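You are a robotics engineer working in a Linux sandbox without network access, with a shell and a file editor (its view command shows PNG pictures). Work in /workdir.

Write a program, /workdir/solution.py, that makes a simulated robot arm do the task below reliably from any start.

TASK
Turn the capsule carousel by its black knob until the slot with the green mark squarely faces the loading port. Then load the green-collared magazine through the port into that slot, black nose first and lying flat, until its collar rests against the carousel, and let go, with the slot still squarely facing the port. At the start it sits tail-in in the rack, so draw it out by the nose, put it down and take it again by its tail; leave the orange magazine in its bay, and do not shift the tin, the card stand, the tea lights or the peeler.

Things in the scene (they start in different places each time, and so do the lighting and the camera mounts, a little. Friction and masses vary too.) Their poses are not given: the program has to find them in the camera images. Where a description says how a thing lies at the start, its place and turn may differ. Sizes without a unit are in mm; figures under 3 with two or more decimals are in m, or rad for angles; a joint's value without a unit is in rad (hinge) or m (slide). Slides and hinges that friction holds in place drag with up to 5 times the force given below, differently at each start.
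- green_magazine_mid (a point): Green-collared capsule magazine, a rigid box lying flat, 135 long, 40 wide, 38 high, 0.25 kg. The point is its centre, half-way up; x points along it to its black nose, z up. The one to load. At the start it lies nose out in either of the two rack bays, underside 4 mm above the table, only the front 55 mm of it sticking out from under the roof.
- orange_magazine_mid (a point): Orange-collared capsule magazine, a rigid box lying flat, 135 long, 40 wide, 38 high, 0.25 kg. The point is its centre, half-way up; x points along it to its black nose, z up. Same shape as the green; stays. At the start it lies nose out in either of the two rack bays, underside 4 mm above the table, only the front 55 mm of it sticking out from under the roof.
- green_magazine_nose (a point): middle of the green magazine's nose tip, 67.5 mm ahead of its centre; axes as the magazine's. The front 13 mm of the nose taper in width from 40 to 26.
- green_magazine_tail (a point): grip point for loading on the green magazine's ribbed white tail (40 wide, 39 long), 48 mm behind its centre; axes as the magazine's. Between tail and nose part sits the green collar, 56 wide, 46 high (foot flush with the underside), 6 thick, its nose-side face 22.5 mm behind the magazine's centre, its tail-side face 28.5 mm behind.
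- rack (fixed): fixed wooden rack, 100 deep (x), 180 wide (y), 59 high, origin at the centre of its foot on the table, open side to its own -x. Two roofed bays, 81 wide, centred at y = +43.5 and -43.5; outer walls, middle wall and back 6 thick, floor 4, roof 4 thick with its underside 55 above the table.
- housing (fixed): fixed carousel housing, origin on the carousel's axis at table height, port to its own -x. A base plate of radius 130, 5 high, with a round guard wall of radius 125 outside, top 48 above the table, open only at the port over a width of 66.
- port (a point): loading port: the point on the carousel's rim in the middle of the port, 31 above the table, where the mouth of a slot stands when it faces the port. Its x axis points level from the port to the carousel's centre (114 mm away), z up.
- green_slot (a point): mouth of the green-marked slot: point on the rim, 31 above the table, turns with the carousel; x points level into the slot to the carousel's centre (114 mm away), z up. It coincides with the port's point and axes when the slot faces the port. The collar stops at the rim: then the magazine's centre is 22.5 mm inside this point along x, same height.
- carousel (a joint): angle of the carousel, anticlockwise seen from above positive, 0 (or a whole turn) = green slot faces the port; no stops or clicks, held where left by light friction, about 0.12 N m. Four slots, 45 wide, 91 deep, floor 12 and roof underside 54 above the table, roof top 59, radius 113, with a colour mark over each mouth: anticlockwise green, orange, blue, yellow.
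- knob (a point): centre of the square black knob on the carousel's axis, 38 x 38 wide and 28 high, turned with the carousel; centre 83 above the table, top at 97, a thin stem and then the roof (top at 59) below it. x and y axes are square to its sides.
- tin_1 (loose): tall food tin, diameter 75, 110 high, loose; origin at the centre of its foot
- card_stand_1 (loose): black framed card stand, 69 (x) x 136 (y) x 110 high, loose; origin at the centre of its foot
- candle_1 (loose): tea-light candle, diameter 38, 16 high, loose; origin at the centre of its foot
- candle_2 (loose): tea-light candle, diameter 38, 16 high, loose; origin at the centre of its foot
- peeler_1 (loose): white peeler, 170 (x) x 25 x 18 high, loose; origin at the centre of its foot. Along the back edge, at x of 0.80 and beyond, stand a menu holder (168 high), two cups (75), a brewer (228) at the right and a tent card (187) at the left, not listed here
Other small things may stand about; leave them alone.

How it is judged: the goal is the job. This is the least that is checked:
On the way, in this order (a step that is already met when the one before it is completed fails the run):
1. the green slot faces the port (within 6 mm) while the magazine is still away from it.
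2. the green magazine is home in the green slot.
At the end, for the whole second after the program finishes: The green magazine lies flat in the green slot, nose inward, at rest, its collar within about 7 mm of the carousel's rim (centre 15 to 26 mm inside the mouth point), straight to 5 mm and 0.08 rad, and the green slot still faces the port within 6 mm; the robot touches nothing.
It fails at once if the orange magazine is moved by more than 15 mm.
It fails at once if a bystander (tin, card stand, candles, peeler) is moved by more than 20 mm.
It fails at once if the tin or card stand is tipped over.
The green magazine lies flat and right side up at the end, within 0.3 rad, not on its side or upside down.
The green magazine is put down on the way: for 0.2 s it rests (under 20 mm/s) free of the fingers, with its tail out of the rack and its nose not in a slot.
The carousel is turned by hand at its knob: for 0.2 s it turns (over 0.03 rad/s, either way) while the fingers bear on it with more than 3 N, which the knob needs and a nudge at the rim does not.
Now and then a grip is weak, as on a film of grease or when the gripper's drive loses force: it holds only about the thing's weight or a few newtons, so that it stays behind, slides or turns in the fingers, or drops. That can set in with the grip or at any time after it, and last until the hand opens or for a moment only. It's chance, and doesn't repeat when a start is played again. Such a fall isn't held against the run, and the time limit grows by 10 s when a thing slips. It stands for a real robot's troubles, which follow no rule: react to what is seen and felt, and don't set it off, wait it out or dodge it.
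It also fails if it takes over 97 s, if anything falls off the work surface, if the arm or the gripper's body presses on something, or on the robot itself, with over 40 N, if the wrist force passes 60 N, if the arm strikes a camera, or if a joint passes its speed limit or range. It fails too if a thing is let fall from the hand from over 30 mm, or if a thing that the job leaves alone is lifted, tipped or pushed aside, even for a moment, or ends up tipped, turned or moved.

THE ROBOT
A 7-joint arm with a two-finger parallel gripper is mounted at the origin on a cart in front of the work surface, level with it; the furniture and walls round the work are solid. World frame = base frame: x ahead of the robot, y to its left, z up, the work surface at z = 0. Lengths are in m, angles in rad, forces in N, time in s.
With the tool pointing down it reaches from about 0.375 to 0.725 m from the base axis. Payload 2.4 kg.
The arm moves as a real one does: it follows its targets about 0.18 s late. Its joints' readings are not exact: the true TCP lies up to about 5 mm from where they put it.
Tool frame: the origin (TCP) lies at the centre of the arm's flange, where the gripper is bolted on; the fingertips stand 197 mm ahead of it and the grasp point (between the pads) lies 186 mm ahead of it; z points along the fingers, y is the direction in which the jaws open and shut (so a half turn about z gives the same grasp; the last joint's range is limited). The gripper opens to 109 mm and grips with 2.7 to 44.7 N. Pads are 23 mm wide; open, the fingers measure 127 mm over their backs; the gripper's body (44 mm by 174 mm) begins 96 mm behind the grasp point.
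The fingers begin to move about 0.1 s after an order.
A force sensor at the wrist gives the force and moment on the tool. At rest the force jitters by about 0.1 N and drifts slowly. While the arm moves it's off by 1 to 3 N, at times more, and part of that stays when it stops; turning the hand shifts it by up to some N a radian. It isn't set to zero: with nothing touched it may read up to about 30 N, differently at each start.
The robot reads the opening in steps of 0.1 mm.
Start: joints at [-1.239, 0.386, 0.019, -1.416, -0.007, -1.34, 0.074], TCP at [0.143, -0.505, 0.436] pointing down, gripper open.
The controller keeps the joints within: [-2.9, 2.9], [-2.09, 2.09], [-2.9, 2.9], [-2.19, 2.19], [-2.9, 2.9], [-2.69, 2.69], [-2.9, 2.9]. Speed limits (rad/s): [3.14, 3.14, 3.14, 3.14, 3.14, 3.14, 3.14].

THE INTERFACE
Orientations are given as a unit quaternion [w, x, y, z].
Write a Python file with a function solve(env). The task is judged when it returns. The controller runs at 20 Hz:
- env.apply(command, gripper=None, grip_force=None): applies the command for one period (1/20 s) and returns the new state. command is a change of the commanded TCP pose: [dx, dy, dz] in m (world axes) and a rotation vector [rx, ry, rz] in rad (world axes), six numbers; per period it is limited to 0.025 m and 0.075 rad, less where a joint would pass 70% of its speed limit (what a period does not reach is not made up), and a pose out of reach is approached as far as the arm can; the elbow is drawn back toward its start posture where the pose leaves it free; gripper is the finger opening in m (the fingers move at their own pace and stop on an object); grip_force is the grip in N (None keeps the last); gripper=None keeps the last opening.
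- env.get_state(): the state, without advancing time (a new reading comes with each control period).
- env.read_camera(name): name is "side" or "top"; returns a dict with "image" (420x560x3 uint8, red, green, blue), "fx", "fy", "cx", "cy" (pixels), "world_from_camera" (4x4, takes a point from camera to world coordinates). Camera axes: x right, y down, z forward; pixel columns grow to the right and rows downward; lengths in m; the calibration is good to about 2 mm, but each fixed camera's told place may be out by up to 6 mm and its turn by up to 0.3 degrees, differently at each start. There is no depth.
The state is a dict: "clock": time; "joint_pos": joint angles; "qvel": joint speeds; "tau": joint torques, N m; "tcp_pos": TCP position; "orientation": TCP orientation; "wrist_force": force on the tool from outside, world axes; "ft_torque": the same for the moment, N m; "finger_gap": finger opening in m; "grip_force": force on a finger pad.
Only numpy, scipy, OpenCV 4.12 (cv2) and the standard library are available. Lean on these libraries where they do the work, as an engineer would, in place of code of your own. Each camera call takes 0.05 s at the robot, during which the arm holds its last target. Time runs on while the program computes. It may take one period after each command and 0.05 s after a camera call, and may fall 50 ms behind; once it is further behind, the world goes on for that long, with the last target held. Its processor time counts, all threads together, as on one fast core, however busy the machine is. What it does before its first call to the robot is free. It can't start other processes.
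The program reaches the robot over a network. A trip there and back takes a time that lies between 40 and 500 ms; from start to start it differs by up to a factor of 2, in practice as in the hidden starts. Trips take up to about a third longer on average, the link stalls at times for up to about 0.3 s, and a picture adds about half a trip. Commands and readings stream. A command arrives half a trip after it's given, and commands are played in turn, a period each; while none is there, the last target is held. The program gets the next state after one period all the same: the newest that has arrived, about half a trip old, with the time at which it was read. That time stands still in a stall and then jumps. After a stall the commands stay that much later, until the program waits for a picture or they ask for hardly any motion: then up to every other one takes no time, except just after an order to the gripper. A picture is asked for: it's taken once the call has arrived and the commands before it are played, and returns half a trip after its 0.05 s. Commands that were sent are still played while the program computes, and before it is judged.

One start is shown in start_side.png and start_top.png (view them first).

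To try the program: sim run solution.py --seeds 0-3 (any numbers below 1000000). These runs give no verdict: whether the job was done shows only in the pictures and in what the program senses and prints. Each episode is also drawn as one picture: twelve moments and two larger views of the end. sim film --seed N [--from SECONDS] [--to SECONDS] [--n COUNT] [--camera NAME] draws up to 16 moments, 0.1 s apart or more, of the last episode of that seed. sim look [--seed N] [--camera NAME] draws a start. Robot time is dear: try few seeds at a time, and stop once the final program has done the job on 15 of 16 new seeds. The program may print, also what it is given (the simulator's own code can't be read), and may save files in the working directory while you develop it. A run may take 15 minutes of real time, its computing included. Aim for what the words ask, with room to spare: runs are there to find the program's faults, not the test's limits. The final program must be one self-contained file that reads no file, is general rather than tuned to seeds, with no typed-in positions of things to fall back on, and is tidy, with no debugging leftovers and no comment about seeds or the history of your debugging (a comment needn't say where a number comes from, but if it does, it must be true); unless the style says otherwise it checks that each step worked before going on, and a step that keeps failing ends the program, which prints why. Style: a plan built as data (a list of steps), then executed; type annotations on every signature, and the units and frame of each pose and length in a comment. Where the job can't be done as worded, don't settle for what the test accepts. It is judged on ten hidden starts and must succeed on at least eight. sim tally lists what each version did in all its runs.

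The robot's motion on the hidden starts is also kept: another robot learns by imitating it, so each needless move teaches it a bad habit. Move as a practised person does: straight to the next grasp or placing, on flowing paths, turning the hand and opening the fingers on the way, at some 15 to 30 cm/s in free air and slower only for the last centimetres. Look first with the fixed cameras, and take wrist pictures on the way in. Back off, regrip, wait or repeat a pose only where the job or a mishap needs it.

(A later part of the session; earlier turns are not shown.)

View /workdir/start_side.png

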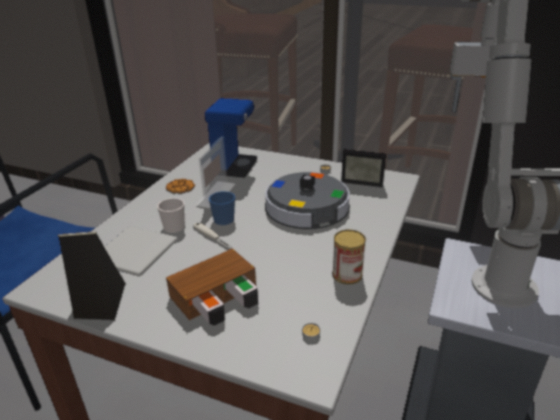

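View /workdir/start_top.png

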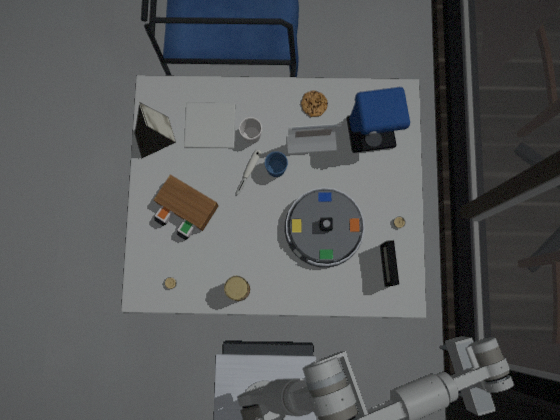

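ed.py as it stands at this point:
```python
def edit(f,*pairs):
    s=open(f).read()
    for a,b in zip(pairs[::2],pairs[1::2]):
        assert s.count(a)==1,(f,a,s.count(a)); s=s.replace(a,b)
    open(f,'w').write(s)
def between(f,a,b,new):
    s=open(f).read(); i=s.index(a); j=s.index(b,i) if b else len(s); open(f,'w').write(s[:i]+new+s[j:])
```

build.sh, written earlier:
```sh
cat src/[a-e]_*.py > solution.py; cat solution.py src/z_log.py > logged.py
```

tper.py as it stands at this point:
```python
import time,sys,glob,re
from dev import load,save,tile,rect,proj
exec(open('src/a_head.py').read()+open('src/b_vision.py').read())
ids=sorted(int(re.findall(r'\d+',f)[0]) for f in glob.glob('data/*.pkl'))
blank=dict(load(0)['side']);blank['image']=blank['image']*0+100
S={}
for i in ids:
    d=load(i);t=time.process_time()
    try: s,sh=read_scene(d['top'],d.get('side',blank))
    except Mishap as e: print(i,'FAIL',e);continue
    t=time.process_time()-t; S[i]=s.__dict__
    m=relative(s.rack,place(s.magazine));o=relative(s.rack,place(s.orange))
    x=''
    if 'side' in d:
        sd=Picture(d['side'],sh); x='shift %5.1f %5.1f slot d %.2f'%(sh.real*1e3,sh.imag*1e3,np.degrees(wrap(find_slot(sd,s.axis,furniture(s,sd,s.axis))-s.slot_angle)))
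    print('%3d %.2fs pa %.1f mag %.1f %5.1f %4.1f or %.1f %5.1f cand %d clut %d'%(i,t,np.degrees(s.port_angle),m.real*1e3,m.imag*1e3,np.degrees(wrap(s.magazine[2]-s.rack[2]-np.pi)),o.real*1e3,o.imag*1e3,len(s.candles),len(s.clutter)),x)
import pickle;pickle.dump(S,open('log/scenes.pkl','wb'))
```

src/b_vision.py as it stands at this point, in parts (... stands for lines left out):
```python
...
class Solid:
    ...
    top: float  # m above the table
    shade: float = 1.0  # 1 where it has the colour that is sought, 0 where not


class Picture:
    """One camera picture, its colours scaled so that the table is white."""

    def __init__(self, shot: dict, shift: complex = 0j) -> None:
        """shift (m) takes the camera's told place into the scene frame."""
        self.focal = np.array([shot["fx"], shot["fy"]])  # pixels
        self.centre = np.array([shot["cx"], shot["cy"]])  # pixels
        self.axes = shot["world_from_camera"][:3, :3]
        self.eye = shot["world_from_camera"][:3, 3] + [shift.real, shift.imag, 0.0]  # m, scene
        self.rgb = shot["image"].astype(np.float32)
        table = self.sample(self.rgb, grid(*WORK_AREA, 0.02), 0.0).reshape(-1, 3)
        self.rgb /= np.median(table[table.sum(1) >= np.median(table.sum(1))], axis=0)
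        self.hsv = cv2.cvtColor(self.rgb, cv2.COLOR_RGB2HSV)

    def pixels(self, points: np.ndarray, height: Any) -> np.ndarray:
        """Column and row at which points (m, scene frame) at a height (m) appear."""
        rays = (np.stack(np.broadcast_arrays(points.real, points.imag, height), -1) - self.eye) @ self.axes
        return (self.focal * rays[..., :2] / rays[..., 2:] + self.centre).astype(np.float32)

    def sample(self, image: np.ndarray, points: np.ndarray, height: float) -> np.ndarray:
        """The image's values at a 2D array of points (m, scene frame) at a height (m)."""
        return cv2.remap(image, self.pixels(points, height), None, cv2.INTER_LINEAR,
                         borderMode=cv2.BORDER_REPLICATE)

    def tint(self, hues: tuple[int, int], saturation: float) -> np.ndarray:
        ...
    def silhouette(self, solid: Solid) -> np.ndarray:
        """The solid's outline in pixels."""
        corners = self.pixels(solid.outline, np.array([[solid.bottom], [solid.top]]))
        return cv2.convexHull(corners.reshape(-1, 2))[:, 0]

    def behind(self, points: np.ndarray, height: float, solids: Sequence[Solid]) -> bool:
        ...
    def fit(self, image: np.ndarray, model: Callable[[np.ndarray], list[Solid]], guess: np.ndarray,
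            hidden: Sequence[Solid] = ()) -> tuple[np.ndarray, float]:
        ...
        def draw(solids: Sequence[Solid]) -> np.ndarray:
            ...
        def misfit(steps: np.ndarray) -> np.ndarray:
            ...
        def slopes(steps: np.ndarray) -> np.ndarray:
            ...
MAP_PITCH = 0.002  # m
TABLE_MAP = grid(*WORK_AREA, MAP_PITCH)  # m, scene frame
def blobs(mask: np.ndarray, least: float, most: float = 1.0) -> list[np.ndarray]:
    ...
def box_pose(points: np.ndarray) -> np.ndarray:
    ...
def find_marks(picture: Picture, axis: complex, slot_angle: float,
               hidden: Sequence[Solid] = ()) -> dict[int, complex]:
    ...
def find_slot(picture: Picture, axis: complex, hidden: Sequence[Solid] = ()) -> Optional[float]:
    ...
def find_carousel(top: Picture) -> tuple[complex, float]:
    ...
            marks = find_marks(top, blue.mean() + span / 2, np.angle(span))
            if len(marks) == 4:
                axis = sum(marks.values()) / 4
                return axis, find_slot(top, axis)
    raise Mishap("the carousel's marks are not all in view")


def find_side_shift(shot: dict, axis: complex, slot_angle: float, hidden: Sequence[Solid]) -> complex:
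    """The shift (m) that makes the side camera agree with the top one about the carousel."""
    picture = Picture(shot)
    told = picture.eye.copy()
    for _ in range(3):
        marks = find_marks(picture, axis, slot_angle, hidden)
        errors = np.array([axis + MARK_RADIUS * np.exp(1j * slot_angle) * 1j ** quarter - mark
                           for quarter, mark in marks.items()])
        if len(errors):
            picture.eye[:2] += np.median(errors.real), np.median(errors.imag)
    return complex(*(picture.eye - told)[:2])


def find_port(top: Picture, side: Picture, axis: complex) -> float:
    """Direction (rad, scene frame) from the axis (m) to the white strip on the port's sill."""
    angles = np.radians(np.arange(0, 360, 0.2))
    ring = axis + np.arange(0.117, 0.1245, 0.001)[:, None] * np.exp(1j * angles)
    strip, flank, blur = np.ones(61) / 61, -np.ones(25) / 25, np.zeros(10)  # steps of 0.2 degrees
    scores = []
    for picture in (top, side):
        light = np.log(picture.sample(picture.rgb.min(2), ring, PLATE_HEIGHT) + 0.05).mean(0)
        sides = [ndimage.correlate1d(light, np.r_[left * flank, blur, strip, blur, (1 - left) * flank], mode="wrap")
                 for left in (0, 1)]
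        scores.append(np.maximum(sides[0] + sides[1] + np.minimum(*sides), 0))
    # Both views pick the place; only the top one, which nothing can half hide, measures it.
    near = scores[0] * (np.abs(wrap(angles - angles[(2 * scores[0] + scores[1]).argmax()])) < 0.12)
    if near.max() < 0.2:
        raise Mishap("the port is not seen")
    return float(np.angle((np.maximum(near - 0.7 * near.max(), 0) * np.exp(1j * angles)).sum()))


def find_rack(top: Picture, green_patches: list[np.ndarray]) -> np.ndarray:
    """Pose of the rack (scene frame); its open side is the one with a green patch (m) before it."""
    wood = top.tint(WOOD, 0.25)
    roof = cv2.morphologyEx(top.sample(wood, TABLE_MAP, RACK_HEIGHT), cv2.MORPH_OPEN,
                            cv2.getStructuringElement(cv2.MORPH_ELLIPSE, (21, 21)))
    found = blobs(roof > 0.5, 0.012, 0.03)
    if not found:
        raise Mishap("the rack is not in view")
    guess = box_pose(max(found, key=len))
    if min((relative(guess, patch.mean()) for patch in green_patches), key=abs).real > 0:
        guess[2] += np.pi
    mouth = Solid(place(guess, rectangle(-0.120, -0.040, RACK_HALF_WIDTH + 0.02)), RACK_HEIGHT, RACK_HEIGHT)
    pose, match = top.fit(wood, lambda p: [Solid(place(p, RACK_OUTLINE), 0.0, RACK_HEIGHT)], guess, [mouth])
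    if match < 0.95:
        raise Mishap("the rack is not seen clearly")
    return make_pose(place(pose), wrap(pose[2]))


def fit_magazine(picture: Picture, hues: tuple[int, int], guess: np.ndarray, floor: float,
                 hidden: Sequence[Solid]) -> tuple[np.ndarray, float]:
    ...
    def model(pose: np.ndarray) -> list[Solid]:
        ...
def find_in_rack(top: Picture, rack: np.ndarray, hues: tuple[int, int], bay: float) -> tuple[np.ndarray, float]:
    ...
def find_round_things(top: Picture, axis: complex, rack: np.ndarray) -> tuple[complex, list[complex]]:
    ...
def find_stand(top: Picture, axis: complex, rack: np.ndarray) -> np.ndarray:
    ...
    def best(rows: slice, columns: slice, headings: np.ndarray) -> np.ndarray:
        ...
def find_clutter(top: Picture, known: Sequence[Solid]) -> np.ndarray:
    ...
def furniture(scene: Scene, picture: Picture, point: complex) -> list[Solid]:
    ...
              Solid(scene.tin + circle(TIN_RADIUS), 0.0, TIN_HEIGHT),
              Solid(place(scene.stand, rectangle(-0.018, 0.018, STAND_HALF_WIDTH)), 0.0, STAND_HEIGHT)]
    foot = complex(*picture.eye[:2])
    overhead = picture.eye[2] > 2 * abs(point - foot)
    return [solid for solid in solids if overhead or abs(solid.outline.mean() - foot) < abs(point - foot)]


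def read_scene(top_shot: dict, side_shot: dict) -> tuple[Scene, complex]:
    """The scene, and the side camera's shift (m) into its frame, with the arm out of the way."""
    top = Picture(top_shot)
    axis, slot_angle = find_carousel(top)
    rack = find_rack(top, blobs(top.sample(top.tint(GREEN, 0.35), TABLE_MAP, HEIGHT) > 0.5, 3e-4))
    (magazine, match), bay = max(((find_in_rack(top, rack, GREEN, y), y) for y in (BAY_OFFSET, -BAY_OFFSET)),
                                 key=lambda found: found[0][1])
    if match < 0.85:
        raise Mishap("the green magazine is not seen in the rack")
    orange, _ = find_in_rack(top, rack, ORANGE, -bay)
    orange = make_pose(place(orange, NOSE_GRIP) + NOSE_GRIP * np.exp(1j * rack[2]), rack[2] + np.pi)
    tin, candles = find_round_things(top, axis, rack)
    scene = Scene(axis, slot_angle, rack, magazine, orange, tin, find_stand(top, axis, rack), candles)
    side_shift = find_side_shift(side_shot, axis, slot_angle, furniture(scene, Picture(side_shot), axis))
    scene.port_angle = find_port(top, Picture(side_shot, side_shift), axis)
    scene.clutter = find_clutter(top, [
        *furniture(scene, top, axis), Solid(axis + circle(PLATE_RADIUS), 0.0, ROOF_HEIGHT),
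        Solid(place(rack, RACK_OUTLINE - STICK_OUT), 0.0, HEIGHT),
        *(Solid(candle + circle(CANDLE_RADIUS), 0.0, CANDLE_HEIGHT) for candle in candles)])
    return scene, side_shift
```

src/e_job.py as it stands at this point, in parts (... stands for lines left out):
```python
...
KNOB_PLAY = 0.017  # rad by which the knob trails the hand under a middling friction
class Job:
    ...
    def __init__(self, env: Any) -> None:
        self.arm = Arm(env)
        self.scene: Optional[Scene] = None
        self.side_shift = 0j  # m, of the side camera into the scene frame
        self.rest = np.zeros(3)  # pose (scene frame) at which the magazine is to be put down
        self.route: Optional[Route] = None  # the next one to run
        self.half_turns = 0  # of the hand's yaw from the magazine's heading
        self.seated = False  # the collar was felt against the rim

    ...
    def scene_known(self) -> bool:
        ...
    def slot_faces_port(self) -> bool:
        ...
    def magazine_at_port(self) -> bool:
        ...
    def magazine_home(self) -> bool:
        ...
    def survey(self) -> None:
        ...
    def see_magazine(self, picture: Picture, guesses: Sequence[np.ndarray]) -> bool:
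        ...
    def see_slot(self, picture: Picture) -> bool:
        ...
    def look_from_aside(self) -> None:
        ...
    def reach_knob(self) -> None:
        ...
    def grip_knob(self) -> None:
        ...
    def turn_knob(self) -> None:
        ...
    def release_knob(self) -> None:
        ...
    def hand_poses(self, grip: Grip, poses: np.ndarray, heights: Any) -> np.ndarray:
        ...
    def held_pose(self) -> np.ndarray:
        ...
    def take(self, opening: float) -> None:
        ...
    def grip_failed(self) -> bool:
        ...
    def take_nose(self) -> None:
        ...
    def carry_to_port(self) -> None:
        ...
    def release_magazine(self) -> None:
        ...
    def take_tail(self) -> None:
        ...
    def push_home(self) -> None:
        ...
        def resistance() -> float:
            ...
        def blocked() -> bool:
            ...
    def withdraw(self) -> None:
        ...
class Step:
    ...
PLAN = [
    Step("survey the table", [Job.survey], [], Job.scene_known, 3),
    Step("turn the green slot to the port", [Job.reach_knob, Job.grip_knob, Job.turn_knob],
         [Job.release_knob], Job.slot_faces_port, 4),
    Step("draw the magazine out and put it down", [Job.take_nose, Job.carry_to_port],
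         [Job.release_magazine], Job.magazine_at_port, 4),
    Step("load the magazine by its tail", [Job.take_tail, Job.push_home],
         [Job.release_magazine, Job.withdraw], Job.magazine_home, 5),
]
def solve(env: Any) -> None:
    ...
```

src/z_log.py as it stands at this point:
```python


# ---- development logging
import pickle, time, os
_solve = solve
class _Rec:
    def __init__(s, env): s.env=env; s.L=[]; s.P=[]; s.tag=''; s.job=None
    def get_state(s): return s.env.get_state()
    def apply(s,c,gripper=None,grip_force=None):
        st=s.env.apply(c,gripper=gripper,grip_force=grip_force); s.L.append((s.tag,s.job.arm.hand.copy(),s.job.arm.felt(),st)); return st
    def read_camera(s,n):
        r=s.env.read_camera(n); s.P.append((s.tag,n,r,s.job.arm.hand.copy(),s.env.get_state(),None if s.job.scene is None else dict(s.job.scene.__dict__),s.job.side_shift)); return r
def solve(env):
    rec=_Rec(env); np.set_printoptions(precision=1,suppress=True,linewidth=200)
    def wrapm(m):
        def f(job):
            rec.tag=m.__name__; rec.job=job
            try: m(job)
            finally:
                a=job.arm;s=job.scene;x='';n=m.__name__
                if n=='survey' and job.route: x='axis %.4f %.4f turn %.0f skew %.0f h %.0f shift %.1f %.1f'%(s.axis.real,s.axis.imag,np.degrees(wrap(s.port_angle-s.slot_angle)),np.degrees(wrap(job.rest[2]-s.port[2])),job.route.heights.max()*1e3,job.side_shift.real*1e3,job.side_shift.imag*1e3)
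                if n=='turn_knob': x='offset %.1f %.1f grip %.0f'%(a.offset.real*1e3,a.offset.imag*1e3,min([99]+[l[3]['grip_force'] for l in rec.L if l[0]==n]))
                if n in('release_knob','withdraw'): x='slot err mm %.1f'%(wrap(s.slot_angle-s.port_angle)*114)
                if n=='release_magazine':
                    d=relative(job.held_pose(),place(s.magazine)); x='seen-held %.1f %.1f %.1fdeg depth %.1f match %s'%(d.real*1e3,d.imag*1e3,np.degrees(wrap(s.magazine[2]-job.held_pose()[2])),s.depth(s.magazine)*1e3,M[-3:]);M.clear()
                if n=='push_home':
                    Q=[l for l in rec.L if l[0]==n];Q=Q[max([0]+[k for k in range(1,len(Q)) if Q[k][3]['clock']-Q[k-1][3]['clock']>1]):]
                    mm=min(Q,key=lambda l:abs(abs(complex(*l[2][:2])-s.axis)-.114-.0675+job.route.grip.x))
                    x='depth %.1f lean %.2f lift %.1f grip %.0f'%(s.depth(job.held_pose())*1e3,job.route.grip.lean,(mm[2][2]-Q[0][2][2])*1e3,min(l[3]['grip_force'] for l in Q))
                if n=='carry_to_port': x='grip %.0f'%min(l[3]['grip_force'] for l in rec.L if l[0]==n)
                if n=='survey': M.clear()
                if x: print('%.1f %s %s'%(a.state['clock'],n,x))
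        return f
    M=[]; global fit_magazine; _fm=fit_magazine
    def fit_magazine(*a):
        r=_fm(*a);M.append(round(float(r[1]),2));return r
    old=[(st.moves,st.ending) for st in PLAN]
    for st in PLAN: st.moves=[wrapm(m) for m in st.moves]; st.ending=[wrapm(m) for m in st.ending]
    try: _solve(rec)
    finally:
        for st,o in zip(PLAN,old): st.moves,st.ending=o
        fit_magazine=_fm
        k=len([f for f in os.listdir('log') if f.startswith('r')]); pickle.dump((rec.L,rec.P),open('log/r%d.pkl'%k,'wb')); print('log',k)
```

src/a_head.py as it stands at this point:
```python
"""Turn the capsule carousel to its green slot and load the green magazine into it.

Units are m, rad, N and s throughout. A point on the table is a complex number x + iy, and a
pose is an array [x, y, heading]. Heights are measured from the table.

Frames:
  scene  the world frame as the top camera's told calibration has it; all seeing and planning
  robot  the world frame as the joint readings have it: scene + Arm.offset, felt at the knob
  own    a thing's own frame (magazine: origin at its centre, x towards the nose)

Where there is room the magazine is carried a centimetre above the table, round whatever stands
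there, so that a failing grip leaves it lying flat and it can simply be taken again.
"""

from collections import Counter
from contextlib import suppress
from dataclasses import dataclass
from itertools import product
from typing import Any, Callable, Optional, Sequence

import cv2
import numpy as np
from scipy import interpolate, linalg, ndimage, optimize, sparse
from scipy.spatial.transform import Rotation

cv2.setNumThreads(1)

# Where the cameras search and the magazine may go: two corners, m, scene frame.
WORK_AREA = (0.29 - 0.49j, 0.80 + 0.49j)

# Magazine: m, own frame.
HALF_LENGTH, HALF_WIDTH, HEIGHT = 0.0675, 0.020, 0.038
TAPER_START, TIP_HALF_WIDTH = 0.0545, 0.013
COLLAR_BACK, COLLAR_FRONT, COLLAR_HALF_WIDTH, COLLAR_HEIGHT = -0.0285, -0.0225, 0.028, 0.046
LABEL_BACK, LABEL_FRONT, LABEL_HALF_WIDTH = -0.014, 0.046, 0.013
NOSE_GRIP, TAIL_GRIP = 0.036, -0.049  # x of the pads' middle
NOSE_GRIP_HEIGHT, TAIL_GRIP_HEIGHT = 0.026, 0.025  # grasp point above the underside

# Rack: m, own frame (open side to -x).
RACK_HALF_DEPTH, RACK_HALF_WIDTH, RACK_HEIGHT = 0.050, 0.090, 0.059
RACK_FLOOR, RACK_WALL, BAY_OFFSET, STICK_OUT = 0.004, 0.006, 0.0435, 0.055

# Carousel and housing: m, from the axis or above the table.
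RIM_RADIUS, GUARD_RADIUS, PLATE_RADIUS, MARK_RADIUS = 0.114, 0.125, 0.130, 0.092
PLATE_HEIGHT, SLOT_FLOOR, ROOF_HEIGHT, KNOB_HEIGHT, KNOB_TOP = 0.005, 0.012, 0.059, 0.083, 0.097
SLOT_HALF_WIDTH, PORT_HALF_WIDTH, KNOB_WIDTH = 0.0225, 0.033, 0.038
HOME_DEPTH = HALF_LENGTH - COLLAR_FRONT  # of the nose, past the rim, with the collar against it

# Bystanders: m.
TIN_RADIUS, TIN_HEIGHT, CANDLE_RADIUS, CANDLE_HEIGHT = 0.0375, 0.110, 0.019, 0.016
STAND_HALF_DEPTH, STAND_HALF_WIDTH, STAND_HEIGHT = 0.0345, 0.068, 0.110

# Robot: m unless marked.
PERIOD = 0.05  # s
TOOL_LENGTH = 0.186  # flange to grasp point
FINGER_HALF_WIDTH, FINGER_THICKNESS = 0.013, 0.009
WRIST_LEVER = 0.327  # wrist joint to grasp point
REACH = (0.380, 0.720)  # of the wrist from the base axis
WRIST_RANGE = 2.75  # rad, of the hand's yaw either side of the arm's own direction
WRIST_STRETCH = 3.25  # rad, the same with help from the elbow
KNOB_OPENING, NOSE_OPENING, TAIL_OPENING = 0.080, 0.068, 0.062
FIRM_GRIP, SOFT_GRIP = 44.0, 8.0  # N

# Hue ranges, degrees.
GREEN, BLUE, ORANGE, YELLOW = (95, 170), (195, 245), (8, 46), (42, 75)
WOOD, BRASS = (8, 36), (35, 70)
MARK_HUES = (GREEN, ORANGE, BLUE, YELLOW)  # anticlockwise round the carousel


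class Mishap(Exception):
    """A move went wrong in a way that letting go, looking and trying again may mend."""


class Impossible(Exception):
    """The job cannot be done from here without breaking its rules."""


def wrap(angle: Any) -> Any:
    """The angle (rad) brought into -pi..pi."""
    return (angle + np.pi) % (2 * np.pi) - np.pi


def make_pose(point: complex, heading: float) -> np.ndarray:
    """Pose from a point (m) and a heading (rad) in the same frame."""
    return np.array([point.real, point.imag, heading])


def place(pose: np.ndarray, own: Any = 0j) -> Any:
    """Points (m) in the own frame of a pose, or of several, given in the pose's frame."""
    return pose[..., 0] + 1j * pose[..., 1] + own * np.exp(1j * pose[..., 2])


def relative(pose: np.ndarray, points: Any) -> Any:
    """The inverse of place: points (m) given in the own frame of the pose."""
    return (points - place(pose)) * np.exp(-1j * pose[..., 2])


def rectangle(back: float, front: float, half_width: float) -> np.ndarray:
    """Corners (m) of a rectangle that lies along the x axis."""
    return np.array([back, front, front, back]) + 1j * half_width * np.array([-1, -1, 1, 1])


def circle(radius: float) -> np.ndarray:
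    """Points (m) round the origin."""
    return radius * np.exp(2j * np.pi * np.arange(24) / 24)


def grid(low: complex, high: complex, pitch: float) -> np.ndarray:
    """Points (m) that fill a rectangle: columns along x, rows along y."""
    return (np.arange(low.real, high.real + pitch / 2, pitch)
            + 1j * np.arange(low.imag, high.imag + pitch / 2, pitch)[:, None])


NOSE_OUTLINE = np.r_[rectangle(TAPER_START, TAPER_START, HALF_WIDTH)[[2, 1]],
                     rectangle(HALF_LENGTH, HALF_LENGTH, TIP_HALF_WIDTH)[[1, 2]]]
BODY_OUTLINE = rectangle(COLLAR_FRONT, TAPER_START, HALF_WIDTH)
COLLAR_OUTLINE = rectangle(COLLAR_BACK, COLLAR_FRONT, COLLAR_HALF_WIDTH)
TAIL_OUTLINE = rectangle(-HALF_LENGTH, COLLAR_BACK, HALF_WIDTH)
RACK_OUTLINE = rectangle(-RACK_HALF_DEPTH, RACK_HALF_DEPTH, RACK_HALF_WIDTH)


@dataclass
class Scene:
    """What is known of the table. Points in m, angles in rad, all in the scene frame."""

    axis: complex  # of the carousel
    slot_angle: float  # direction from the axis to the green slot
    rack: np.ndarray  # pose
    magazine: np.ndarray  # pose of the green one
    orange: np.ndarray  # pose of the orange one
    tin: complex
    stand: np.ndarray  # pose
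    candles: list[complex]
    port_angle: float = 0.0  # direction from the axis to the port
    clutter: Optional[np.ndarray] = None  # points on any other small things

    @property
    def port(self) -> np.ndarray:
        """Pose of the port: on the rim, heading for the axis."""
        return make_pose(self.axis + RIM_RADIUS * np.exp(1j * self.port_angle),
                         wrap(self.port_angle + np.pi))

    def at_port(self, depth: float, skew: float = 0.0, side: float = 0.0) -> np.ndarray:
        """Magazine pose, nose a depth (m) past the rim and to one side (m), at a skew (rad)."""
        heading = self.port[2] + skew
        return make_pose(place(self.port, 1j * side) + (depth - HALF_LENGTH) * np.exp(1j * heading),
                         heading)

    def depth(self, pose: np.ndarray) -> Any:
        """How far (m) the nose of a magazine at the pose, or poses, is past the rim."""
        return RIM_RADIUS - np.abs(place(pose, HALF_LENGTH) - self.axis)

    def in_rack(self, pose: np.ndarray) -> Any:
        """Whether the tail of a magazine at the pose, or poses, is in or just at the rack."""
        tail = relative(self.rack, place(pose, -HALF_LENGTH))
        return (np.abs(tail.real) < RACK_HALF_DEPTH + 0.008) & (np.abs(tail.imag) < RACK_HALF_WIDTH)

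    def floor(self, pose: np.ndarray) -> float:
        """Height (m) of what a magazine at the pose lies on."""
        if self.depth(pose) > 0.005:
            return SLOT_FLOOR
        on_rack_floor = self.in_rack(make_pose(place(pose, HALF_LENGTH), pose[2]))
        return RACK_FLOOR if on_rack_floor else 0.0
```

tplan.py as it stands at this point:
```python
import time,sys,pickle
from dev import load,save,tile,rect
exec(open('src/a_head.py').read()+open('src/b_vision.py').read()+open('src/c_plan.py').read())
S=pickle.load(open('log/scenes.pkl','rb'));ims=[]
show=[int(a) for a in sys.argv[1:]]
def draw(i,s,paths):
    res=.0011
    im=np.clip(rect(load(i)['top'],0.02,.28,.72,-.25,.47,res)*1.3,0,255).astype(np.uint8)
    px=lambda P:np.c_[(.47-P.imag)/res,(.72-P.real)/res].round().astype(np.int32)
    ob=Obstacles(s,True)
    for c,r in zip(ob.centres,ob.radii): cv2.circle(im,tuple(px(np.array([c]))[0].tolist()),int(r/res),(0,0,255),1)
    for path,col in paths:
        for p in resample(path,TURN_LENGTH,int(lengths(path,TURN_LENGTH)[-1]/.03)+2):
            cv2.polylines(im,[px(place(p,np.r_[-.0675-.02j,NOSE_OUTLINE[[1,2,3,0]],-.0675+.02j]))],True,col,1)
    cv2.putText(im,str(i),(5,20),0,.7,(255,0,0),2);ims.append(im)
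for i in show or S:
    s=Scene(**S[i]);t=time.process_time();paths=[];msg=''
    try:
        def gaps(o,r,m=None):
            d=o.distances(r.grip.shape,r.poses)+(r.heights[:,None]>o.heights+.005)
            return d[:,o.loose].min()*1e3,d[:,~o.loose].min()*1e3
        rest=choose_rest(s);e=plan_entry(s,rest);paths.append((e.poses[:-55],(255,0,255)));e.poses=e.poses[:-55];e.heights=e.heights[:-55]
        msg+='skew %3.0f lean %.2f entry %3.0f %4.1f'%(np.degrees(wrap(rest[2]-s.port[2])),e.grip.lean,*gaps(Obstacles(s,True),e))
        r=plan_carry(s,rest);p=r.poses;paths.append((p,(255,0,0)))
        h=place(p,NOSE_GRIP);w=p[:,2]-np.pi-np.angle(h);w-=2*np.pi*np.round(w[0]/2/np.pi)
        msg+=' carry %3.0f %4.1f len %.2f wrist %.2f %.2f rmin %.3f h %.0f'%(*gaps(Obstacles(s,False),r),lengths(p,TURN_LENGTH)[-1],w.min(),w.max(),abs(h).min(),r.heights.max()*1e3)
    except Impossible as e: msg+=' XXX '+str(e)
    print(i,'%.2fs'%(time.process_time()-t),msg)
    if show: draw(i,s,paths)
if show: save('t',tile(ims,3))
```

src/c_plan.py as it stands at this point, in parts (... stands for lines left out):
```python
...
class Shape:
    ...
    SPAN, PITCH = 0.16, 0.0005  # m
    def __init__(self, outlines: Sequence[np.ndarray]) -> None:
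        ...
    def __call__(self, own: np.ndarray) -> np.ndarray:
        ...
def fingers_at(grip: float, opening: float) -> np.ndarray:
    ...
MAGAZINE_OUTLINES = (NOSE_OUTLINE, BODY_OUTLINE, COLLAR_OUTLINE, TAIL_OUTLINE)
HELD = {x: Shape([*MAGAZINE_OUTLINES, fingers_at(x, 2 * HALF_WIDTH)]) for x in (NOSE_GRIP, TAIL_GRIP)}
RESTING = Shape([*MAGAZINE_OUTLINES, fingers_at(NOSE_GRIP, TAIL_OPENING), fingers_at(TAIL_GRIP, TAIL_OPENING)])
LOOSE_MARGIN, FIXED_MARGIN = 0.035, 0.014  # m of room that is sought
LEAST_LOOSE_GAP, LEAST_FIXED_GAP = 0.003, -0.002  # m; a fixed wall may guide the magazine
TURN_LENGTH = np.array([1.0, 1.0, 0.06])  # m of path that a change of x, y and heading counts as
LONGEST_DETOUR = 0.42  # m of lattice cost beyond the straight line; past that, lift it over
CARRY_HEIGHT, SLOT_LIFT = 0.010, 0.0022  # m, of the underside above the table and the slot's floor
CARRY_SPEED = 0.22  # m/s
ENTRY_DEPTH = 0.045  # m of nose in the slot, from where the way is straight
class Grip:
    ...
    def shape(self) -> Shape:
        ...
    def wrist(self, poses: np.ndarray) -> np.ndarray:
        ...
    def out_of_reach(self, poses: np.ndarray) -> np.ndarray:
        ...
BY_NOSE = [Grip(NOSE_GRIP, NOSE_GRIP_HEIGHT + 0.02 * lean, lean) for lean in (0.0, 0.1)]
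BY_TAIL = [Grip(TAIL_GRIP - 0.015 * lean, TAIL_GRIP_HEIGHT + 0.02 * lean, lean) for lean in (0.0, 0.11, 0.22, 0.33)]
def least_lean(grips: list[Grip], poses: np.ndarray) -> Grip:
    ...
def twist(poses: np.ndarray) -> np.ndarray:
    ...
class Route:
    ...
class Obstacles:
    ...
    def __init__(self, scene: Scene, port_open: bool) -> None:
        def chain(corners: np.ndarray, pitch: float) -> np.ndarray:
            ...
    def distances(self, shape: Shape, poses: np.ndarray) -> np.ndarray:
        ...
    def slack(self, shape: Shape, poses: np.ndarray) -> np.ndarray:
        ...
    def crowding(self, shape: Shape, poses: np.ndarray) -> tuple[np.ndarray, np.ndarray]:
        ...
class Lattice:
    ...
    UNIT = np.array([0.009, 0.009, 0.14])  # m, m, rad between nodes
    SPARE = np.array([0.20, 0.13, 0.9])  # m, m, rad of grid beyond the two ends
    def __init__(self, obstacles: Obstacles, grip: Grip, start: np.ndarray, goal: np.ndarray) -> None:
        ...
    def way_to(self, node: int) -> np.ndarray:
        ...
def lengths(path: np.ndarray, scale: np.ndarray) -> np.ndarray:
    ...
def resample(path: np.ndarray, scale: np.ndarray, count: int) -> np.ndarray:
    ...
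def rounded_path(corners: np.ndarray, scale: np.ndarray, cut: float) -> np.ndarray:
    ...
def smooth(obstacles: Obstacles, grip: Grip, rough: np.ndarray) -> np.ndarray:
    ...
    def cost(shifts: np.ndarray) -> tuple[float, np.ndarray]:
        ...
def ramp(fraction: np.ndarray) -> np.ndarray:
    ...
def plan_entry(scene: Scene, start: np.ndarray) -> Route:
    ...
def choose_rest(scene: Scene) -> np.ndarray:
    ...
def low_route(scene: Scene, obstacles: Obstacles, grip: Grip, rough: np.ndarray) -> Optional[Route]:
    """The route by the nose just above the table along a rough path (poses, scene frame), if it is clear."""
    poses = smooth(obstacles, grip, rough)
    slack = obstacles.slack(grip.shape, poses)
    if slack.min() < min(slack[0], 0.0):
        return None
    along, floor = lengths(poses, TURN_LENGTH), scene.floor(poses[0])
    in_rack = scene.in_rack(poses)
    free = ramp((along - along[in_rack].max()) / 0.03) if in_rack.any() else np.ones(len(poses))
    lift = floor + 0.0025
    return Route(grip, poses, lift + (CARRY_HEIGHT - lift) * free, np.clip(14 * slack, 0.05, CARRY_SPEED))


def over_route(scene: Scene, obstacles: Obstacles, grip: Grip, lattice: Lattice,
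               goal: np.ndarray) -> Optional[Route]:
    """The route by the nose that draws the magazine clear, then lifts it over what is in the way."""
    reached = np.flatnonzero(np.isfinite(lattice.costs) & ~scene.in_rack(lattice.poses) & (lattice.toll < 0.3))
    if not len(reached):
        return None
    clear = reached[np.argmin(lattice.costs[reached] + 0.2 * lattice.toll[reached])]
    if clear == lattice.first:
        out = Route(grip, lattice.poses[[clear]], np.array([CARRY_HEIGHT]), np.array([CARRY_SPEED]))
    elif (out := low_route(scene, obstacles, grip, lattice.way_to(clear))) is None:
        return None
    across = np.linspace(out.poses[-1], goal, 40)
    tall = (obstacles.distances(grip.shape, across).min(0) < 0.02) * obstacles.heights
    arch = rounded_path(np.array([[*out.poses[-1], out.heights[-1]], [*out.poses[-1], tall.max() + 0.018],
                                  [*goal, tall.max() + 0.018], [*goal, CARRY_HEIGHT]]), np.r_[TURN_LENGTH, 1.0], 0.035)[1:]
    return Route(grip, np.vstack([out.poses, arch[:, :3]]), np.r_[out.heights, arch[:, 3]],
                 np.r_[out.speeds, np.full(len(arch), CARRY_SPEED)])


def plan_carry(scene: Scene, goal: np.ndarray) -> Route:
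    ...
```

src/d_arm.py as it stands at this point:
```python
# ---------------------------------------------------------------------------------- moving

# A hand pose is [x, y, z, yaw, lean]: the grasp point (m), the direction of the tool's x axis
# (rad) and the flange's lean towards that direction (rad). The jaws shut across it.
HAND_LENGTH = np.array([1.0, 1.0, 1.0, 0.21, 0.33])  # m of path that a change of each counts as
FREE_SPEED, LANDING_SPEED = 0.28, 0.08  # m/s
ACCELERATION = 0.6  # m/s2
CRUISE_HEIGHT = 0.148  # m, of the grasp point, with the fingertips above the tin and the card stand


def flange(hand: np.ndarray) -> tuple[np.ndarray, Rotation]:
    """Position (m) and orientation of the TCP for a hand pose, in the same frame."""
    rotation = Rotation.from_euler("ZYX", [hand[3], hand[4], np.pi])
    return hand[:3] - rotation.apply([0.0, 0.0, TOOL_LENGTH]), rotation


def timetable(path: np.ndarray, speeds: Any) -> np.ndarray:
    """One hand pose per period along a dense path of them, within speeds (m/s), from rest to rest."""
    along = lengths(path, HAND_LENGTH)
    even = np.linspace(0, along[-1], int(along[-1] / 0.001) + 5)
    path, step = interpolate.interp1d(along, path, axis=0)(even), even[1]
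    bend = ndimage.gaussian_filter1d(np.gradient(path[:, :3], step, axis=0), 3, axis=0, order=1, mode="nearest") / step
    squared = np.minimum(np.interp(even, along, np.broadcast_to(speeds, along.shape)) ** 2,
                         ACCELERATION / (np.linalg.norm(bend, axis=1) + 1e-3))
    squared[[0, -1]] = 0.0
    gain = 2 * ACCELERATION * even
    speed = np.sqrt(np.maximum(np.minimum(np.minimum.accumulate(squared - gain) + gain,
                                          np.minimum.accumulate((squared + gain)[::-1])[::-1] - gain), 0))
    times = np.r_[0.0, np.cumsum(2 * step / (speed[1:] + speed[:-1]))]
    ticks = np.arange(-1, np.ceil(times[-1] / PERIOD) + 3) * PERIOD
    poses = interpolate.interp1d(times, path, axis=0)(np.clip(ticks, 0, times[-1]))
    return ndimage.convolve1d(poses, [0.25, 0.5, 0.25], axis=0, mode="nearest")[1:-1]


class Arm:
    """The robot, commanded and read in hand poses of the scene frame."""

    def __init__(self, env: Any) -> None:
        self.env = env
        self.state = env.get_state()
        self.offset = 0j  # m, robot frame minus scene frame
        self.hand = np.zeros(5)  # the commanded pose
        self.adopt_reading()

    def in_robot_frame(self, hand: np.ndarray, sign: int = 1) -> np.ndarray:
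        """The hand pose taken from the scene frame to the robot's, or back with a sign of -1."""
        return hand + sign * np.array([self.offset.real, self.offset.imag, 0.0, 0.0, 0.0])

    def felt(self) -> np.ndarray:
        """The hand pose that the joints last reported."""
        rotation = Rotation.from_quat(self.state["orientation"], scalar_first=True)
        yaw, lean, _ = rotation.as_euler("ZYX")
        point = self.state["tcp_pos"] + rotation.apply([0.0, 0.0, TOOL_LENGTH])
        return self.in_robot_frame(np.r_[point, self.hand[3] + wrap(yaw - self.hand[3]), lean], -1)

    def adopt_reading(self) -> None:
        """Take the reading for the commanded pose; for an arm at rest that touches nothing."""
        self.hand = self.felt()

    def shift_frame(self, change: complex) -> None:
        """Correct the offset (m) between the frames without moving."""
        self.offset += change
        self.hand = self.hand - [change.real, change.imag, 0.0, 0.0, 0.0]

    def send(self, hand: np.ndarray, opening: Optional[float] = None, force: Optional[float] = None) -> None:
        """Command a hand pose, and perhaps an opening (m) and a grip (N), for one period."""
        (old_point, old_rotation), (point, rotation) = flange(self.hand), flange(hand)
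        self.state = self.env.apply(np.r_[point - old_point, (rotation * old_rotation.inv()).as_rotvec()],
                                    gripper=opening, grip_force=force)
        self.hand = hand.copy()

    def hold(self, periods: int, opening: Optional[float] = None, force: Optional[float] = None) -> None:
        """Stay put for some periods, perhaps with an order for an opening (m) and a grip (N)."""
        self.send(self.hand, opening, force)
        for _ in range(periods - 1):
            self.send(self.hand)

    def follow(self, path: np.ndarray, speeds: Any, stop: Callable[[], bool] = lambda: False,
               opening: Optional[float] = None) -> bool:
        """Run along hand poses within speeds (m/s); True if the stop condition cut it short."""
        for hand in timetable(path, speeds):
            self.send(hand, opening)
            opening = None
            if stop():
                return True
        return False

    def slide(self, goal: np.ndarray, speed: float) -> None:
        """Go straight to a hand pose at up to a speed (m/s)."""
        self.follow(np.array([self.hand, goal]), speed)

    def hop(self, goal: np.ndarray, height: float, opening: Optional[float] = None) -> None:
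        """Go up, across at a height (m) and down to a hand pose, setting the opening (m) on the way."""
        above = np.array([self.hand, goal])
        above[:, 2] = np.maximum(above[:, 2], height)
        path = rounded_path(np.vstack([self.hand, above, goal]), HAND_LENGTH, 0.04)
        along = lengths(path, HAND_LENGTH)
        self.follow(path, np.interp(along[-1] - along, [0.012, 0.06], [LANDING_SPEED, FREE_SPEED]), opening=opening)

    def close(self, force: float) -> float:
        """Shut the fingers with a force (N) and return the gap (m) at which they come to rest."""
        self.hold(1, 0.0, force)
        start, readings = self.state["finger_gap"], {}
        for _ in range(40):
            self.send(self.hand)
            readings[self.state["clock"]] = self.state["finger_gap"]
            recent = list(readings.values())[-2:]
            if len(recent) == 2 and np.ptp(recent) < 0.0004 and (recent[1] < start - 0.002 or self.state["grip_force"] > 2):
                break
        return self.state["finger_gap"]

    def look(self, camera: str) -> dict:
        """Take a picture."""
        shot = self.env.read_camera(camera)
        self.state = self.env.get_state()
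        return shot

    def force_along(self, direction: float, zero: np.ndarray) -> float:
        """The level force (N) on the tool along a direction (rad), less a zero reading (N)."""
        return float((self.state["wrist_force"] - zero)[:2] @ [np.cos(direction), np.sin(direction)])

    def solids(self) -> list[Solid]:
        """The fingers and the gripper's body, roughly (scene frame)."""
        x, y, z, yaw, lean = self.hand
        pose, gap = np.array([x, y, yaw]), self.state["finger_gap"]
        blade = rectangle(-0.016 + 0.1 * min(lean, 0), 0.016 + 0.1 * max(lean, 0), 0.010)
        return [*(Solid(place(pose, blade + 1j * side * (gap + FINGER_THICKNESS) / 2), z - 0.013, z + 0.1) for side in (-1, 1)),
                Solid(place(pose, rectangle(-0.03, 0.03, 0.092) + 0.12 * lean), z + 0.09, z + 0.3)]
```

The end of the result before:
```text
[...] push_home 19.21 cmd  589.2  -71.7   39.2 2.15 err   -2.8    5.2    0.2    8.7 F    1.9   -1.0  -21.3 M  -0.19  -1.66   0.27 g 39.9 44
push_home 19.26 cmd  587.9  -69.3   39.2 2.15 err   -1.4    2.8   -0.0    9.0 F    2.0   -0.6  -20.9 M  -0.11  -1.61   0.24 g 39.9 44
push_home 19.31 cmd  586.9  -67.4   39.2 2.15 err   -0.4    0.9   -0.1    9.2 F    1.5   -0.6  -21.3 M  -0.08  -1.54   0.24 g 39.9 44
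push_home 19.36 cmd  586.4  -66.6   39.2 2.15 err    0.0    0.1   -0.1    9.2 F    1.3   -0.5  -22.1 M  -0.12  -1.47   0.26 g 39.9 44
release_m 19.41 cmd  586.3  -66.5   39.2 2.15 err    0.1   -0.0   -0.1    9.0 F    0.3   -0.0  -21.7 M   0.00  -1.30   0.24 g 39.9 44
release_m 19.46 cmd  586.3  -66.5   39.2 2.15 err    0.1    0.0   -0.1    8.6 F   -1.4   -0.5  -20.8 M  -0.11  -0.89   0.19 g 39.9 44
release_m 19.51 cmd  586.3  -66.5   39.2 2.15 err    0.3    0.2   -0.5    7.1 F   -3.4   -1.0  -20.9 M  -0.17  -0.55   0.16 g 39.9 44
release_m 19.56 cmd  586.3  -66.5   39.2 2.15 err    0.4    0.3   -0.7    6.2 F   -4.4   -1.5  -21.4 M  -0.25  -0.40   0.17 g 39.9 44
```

```bash
cd /workdir; python3 - <<'E'
from ed import *
f='src/b_vision.py'
between(f,'    def __init__(self, shot','        self.rgb = shot','''    def __init__(self, shot: dict, correction: Sequence[float] = (0.0,) * 6) -> None:
        self.focal = np.array([shot["fx"], shot["fy"]])  # pixels
        self.centre = np.array([shot["cx"], shot["cy"]])  # pixels
        self.told = shot["world_from_camera"]
        self.correct(correction)
''')
edit(f,'    def pixels(','''    def correct(self, correction: Sequence[float]) -> None:
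        """Take the camera to stand at its told pose plus a shift (m) and a turn (rad), scene axes."""
        self.eye = self.told[:3, 3] + correction[:3]
        self.axes = Rotation.from_rotvec(correction[3:]).as_matrix() @ self.told[:3, :3]

    def pixels(''',
'np.array([[solid.bottom], [solid.top]])','np.reshape([solid.bottom, solid.top], (2, -1))',
'''    mouth = Solid(place(guess, rectangle(-0.120, -0.040, RACK_HALF_WIDTH + 0.02)), RACK_HEIGHT, RACK_HEIGHT)
    pose, match = top.fit(wood, lambda p: [Solid(place(p, RACK_OUTLINE), 0.0, RACK_HEIGHT)], guess, [mouth])
''','''    pose, match = fit_rack(top, guess)
''',
'''    wood = top.tint(WOOD, 0.25)
    roof = cv2.morphologyEx(top.sample(wood, TABLE_MAP,''','''    roof = cv2.morphologyEx(top.sample(top.tint(WOOD, 0.25), TABLE_MAP,''',
'def find_rack(','''def fit_rack(picture: Picture, guess: np.ndarray) -> tuple[np.ndarray, float]:
    """Pose (scene frame) and match of the rack, by its outline away from the open side."""
    mouth = Solid(place(guess, rectangle(-0.120, -0.040, RACK_HALF_WIDTH + 0.02)), 0.03, RACK_HEIGHT)
    return picture.fit(picture.tint(WOOD, 0.25), lambda pose: [Solid(place(pose, RACK_OUTLINE), 0.0, RACK_HEIGHT)],
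                       guess, [mouth])


def find_rack(''',
'''    side_shift = find_side_shift(side_shot, axis, slot_angle, furniture(scene, Picture(side_shot), axis))
    scene.port_angle = find_port(top, Picture(side_shot, side_shift), axis)
''','''    side = Picture(side_shot)
    correction = register(side, scene)
    scene.port_angle = find_port(top, side, axis)
''','return scene, side_shift','return scene, correction','tuple[Scene, complex]','tuple[Scene, np.ndarray]',"the side camera's shift (m) into its frame","the side camera's correction into its frame",
'def read_scene','''def register(side: Picture, scene: Scene) -> np.ndarray:
    """Correct the side camera's pose so that it sees the marks and the rack where the scene has them."""
    spread = np.repeat([0.005, 0.003], 3)  # m, rad by which told poses are typically out
    hidden, correction = furniture(scene, side, scene.axis), np.zeros(6)
    for _ in range(3):
        marks = find_marks(side, scene.axis, scene.slot_angle, hidden)
        known = [scene.axis + MARK_RADIUS * np.exp(1j * scene.slot_angle) * 1j ** quarter for quarter in marks]
        rack, match = fit_rack(side, scene.rack)
        if match > 0.95:
            known.append(place(scene.rack))
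        seen = side.pixels(np.array([*marks.values(), place(rack)])[:len(known)], ROOF_HEIGHT)

        def misfit(trial: np.ndarray) -> np.ndarray:
            side.correct(trial * spread)
            return np.r_[trial, (side.pixels(np.array(known), ROOF_HEIGHT) - seen).ravel() / 0.3]

        correction = optimize.least_squares(misfit, np.zeros(6), loss="soft_l1", f_scale=2.0).x * spread
        side.correct(correction)
    return correction


def read_scene''',
'''        return (self.focal * rays[..., :2] / rays[..., 2:] + self.centre).astype(np.float32)''','''        return self.focal * rays[..., :2] / rays[..., 2:] + self.centre''',
'cv2.remap(image, self.pixels(points, height), None,','cv2.remap(image, self.pixels(points, height).astype(np.float32), None,',
'corners.reshape(-1, 2))','corners.reshape(-1, 2).astype(np.float32))')
between(f,'def find_side_shift','def find_port','')
s=open('src/e_job.py').read().replace('self.side_shift = 0j  # m, of the side camera into the scene frame','self.correction = np.zeros(6)  # m, rad: takes the side camera into the scene frame').replace('side_shift','correction');open('src/e_job.py','w').write(s)
s=open('src/z_log.py').read().replace(' shift %.1f %.1f','').replace(',job.side_shift.real*1e3,job.side_shift.imag*1e3','').replace('side_shift','correction');open('src/z_log.py','w').write(s)
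between('src/a_head.py','    def in_rack','    def floor','''    def in_rack(self, pose: np.ndarray, margin: float) -> Any:
        """Whether a magazine at the pose, or poses, comes within a margin (m) of the rack's roof."""
        edge = relative(self.rack, place(pose[..., None, :], np.r_[TAIL_OUTLINE, COLLAR_OUTLINE, BODY_OUTLINE]))
        return ((np.abs(edge.real) < RACK_HALF_DEPTH + margin) & (np.abs(edge.imag) < RACK_HALF_WIDTH + margin)).any(-1)

''')
edit('src/a_head.py','''        on_rack_floor = self.in_rack(make_pose(place(pose, HALF_LENGTH), pose[2]))
        return RACK_FLOOR if on_rack_floor else 0.0''','''        return RACK_FLOOR if self.in_rack(pose, -0.04) else 0.0''')
edit('src/c_plan.py','in_rack = scene.in_rack(poses)','in_rack = scene.in_rack(poses, 0.005)',
'reached = np.flatnonzero(np.isfinite(lattice.costs) & ~scene.in_rack(lattice.poses) & (lattice.toll < 0.3))','reached = np.flatnonzero(np.isfinite(lattice.costs) & (lattice.toll < 0.5))\n    reached = reached[~scene.in_rack(lattice.poses[reached], 0.014)]')
edit('src/d_arm.py','''    along = lengths(path, HAND_LENGTH)
    even =''','''    change = np.diff(path * HAND_LENGTH, axis=0)  # travelling and turning go on side by side
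    along = np.r_[0.0, np.cumsum((np.sum(change[:, :3] ** 2, 1) ** 2 + np.sum(change[:, 3:] ** 4, 1)) ** 0.25 + 1e-9)]
    even =''')
between('tper.py',"        sd=Picture","    print('%3d",'''        sd=Picture(d['side'],sh); 
        cand=max(s.candles,key=lambda c:c.imag)
        out=[]
        for c,r,z0,z1 in((s.tin,TIN_RADIUS,.104,.11),(cand,CANDLE_RADIUS,.0,.016)):
            p,m_=sd.fit(sd.tint(BRASS,.3),lambda p:[Solid(place(p)+circle(r),z0,z1)],make_pose(c,0)); e=(place(p)-c)/((c-complex(*sd.eye[:2]))/abs(c-complex(*sd.eye[:2])));out+=[e.real*1e3,e.imag*1e3]
        x='%s slot d %.2f rackm %.2f tin,candle %s'%((sh*1e3).round(0),np.degrees(wrap(find_slot(sd,s.axis,furniture(s,sd,s.axis))-s.slot_angle)),fit_rack(sd,s.rack)[1],np.round(out,1))
''')
E
export OMP_NUM_THREADS=1; python3 tper.py > log/per.txt; head -16 log/per.txt | cut -c1-12,68-; grep -c pa log/per.txt; python3 tplan.py | grep -E "XXX|h 1..|h 7"
sh build.sh; cat logged.py - > exp3.py <<'E'
def cycles(job):
    a=job.arm; h=a.hand.copy(); up=h+[0,0,.022,0,0]
    while a.state['clock']<86:
        a.close(FIRM_GRIP); a.slide(up,.1); a.hold(45); a.slide(h,.1); a.hold(2); a.hold(7,.05)
    raise Impossible('end')
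PLAN[2].ending.append(cycles)
E
sim run exp3.py --seeds 193
```

```text
  0 0.25s pa22 [ 4.  2.  7. -2. -3. -2.] slot d 0.22 rackm 1.00 tin,candle [-1.9  0.3  4.  -1.4]
  1 0.23s pa13 [-1. -3. -3.  0.  1.  0.] slot d -0.03 rackm 1.00 tin,candle [-3.8  1.5  1.3  1.1]
  2 0.24s pa22 [-3.  8. -2.  0. -0.  1.] slot d 0.03 rackm 1.00 tin,candle [-2.8  1.6  5.   1. ]
  3 0.26s pa18 [ 0.  3.  5. -3. -0. -3.] slot d -0.38 rackm 1.00 tin,candle [-1.   1.   3.8  0.1]
  4 0.22s pa18 [-1.  7.  3. -2. -1. -8.] slot d 0.12 rackm 1.00 tin,candle [-2.1  1.   3.9  0.9]
  5 0.22s pa18 [ 1.  1.  1.  1. -0. -3.] slot d -0.07 rackm 0.95 tin,candle [-1.2 -0.2  3.8 -0.2]
  6 0.24s pa17 [-3. -6. -1. -1.  2.  5.] slot d -0.15 rackm 1.00 tin,candle [-2.6  1.2 -0.   0. ]
  7 0.24s pa5 [ 0.  2.  0. -1. -0.  1.] slot d -0.05 rackm 1.00 tin,candle [-4.2  1.4  2.2  0. ]
  8 0.26s pa15 [ 2.  6. -2.  2. -0. -1.] slot d -0.00 rackm 1.00 tin,candle [-1.7  1.4  5.   0.2]
  9 0.24s pa15 [ 1. -0.  3. -1. -0. -3.] slot d -0.10 rackm 1.00 tin,candle [-0.8 -0.8  4.9 -1. ]
 10 0.24s pa17 [ 6.  4. 10. -2. -3. -5.] slot d -0.23 rackm 0.99 tin,candle [-1.3  0.4 -0.   0. ]
 11 0.21s pa26 [-14.  -0.  -2.  -0.   2.  -4.] slot d -0.09 rackm 1.00 tin,candle [-1.4  0.7  6.2  0.1]
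 12 0.22s pa12 [ 1.  4.  1.  1. -1. -4.] slot d 0.19 rackm 1.00 tin,candle [-1.9  0.6  2.  -1.5]
 13 0.23s pa0 [ 5.  5.  0. -0. -2.  1.] slot d -0.01 rackm 1.00 tin,candle [-1.1  0.2  4.6 -1.4]
 14 0.23s pa13 [-1.  4. -1.  0.  0. -3.] slot d -0.31 rackm 1.00 tin,candle [-1.6  1.   5.2  3.1]
 15 0.23s pa17 [ 2.  3.  1. -1. -1. -0.] slot d 0.09 rackm 1.00 tin,candle [-2.6  1.6  4.1  1.8]
108
2 0.10s skew   0 lean 0.00 entry  44  2.5 carry  21  7.0 len 0.66 wrist -1.51 2.80 rmin 0.417 h 128
3 0.02s  XXX a bystander blocks the way into the port, and it must not be moved
14 0.06s skew   0 lean 0.00 entry  93  2.5 carry  36 11.2 len 0.47 wrist -1.02 2.82 rmin 0.396 h 128
103 0.08s skew   0 lean 0.33 entry  38  2.5 carry  34 11.9 len 0.50 wrist -0.85 2.72 rmin 0.370 h 128
105 0.06s skew   0 lean 0.00 entry  14  2.5 carry  11  6.3 len 0.37 wrist -0.76 2.46 rmin 0.438 h 128
113 0.09s skew   0 lean 0.33 entry  28  2.3 carry  27 11.9 len 0.43 wrist -0.76 2.49 rmin 0.373 h 128
115 0.06s skew   0 lean 0.00 entry  86  2.5 carry  35  9.8 len 0.48 wrist -0.72 2.76 rmin 0.461 h 128
116 0.00s  XXX a bystander blocks the way into the port, and it must not be moved
117 0.08s skew   0 lean 0.00 entry  50  2.5 carry  24  7.6 len 0.58 wrist -1.56 2.45 rmin 0.476 h 128
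118 0.08s skew   8 lean 0.00 entry  43  1.9 carry  33  9.4 len 0.39 wrist -0.81 2.41 rmin 0.481 h 128
124 0.08s skew   0 lean 0.00 entry  38  2.5 carry  29  9.9 len 0.56 wrist -1.08 2.67 rmin 0.472 h 128
126 0.07s skew   0 lean 0.33 entry  55  2.5 carry  34  6.5 len 0.41 wrist -0.41 2.71 rmin 0.373 h 128
128 0.07s skew   0 lean 0.00 entry  47  2.5 carry  38 10.4 len 0.39 wrist -0.22 2.46 rmin 0.393 h 128
129 0.10s  XXX a bystander blocks the way into the port, and it must not be moved
133 0.08s skew   0 lean 0.00 entry  57  2.5 carry  24 10.8 len 0.42 wrist -1.03 2.58 rmin 0.411 h 128
135 0.07s skew   0 lean 0.00 entry  53  2.5 carry  39 11.7 len 0.50 wrist -0.86 2.95 rmin 0.457 h 128
137 0.08s skew   0 lean 0.00 entry  82  2.5 carry  30  9.4 len 0.48 wrist -0.47 2.66 rmin 0.437 h 128
140 0.06s skew   0 lean 0.00 entry  18  2.5 carry  15 11.4 len 0.35 wrist -0.76 2.29 rmin 0.419 h 128
142 0.07s skew   0 lean 0.33 entry  33  2.5 carry  30 12.3 len 0.43 wrist -0.85 2.76 rmin 0.374 h 128
145 0.06s skew   0 lean 0.00 entry  17  2.5 carry  12  6.3 len 0.37 wrist -0.70 2.37 rmin 0.392 h 128
149 0.09s skew  24 lean 0.22 entry   8  0.9 carry  20 11.2 len 0.51 wrist -0.78 3.01 rmin 0.414 h 128
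150 0.08s skew  12 lean 0.33 entry  18  2.1 carry  28 11.7 len 0.40 wrist -0.51 2.61 rmin 0.388 h 128
153 0.08s skew   0 lean 0.00 entry  82  2.5 carry  26 11.5 len 0.43 wrist -0.16 2.80 rmin 0.402 h 128
156 0.08s skew   0 lean 0.00 entry  64  2.5 carry  37 11.5 len 0.47 wrist -0.48 2.37 rmin 0.445 h 128
162 0.12s  XXX a bystander blocks the way into the port, and it must not be moved
164 0.08s skew   0 lean 0.00 entry  24  2.5 carry  20 10.7 len 0.55 wrist -1.27 2.27 rmin 0.471 h 77
166 0.06s skew   0 lean 0.00 entry  55  2.5 carry  32 11.8 len 0.40 wrist -0.37 2.37 rmin 0.467 h 128
170 0.07s skew   0 lean 0.00 entry  86  2.5 carry  30 12.1 len 0.42 wrist -0.38 2.82 rmin 0.444 h 128
171 0.09s  XXX a bystander blocks the way into the port, and it must not be moved
172 0.07s skew -24 lean 0.00 entry  17  1.9 carry  25  9.4 len 0.32 wrist -0.35 1.79 rmin 0.421 h 128
173 0.07s  XXX a bystander blocks the way into the port, and it must not be moved
175 0.07s skew   0 lean 0.00 entry  70  2.5 carry  17  6.4 len 0.56 wrist -1.91 2.18 rmin 0.483 h 77
177 0.07s skew   0 lean 0.00 entry  44  2.5 carry  32  9.4 len 0.52 wrist -1.23 2.60 rmin 0.466 h 128
185 0.09s  XXX a bystander blocks the way into the port, and it must not be moved
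186 0.09s skew   8 lean 0.00 entry  26  1.5 carry  34 11.0 len 0.42 wrist -0.69 2.83 rmin 0.408 h 128
189 0.08s skew   0 lean 0.00 entry 101  2.5 carry  25 10.9 len 0.44 wrist -0.64 2.85 rmin 0.397 h 128
196 0.07s skew   0 lean 0.00 entry  55  2.5 carry  33 11.5 len 0.56 wrist -0.65 2.87 rmin 0.410 h 128
199 0.06s skew   0 lean 0.00 entry  46  2.5 carry  30 11.4 len 0.41 wrist -0.71 2.24 rmin 0.456 h 128
seed 193: stopped at 37.31 s: the force at the wrist passed 60 N (37.31 s, 0.33 s of it while the program computed)
  peaks (forces smoothed over 0.04 s; joint_speed as a share of its limit): {'wrist_N': 60.86, 'joint_speed': 0.42}
  printed:
    0.3 survey axis 0.6508 -0.1850 turn -63 skew 0 h 10
    6.2 turn_knob offset -1.6 5.7 grip 8
    6.6 release_knob slot err mm -1.8
    12.8 carry_to_port grip 44
    13.2 release_magazine seen-held 3.0 -3.6 1.6deg depth -29.0 match [0.98]
    log 7
seed 193 drawn, picture: /workdir/pics/film_26_193.png
1 run
```

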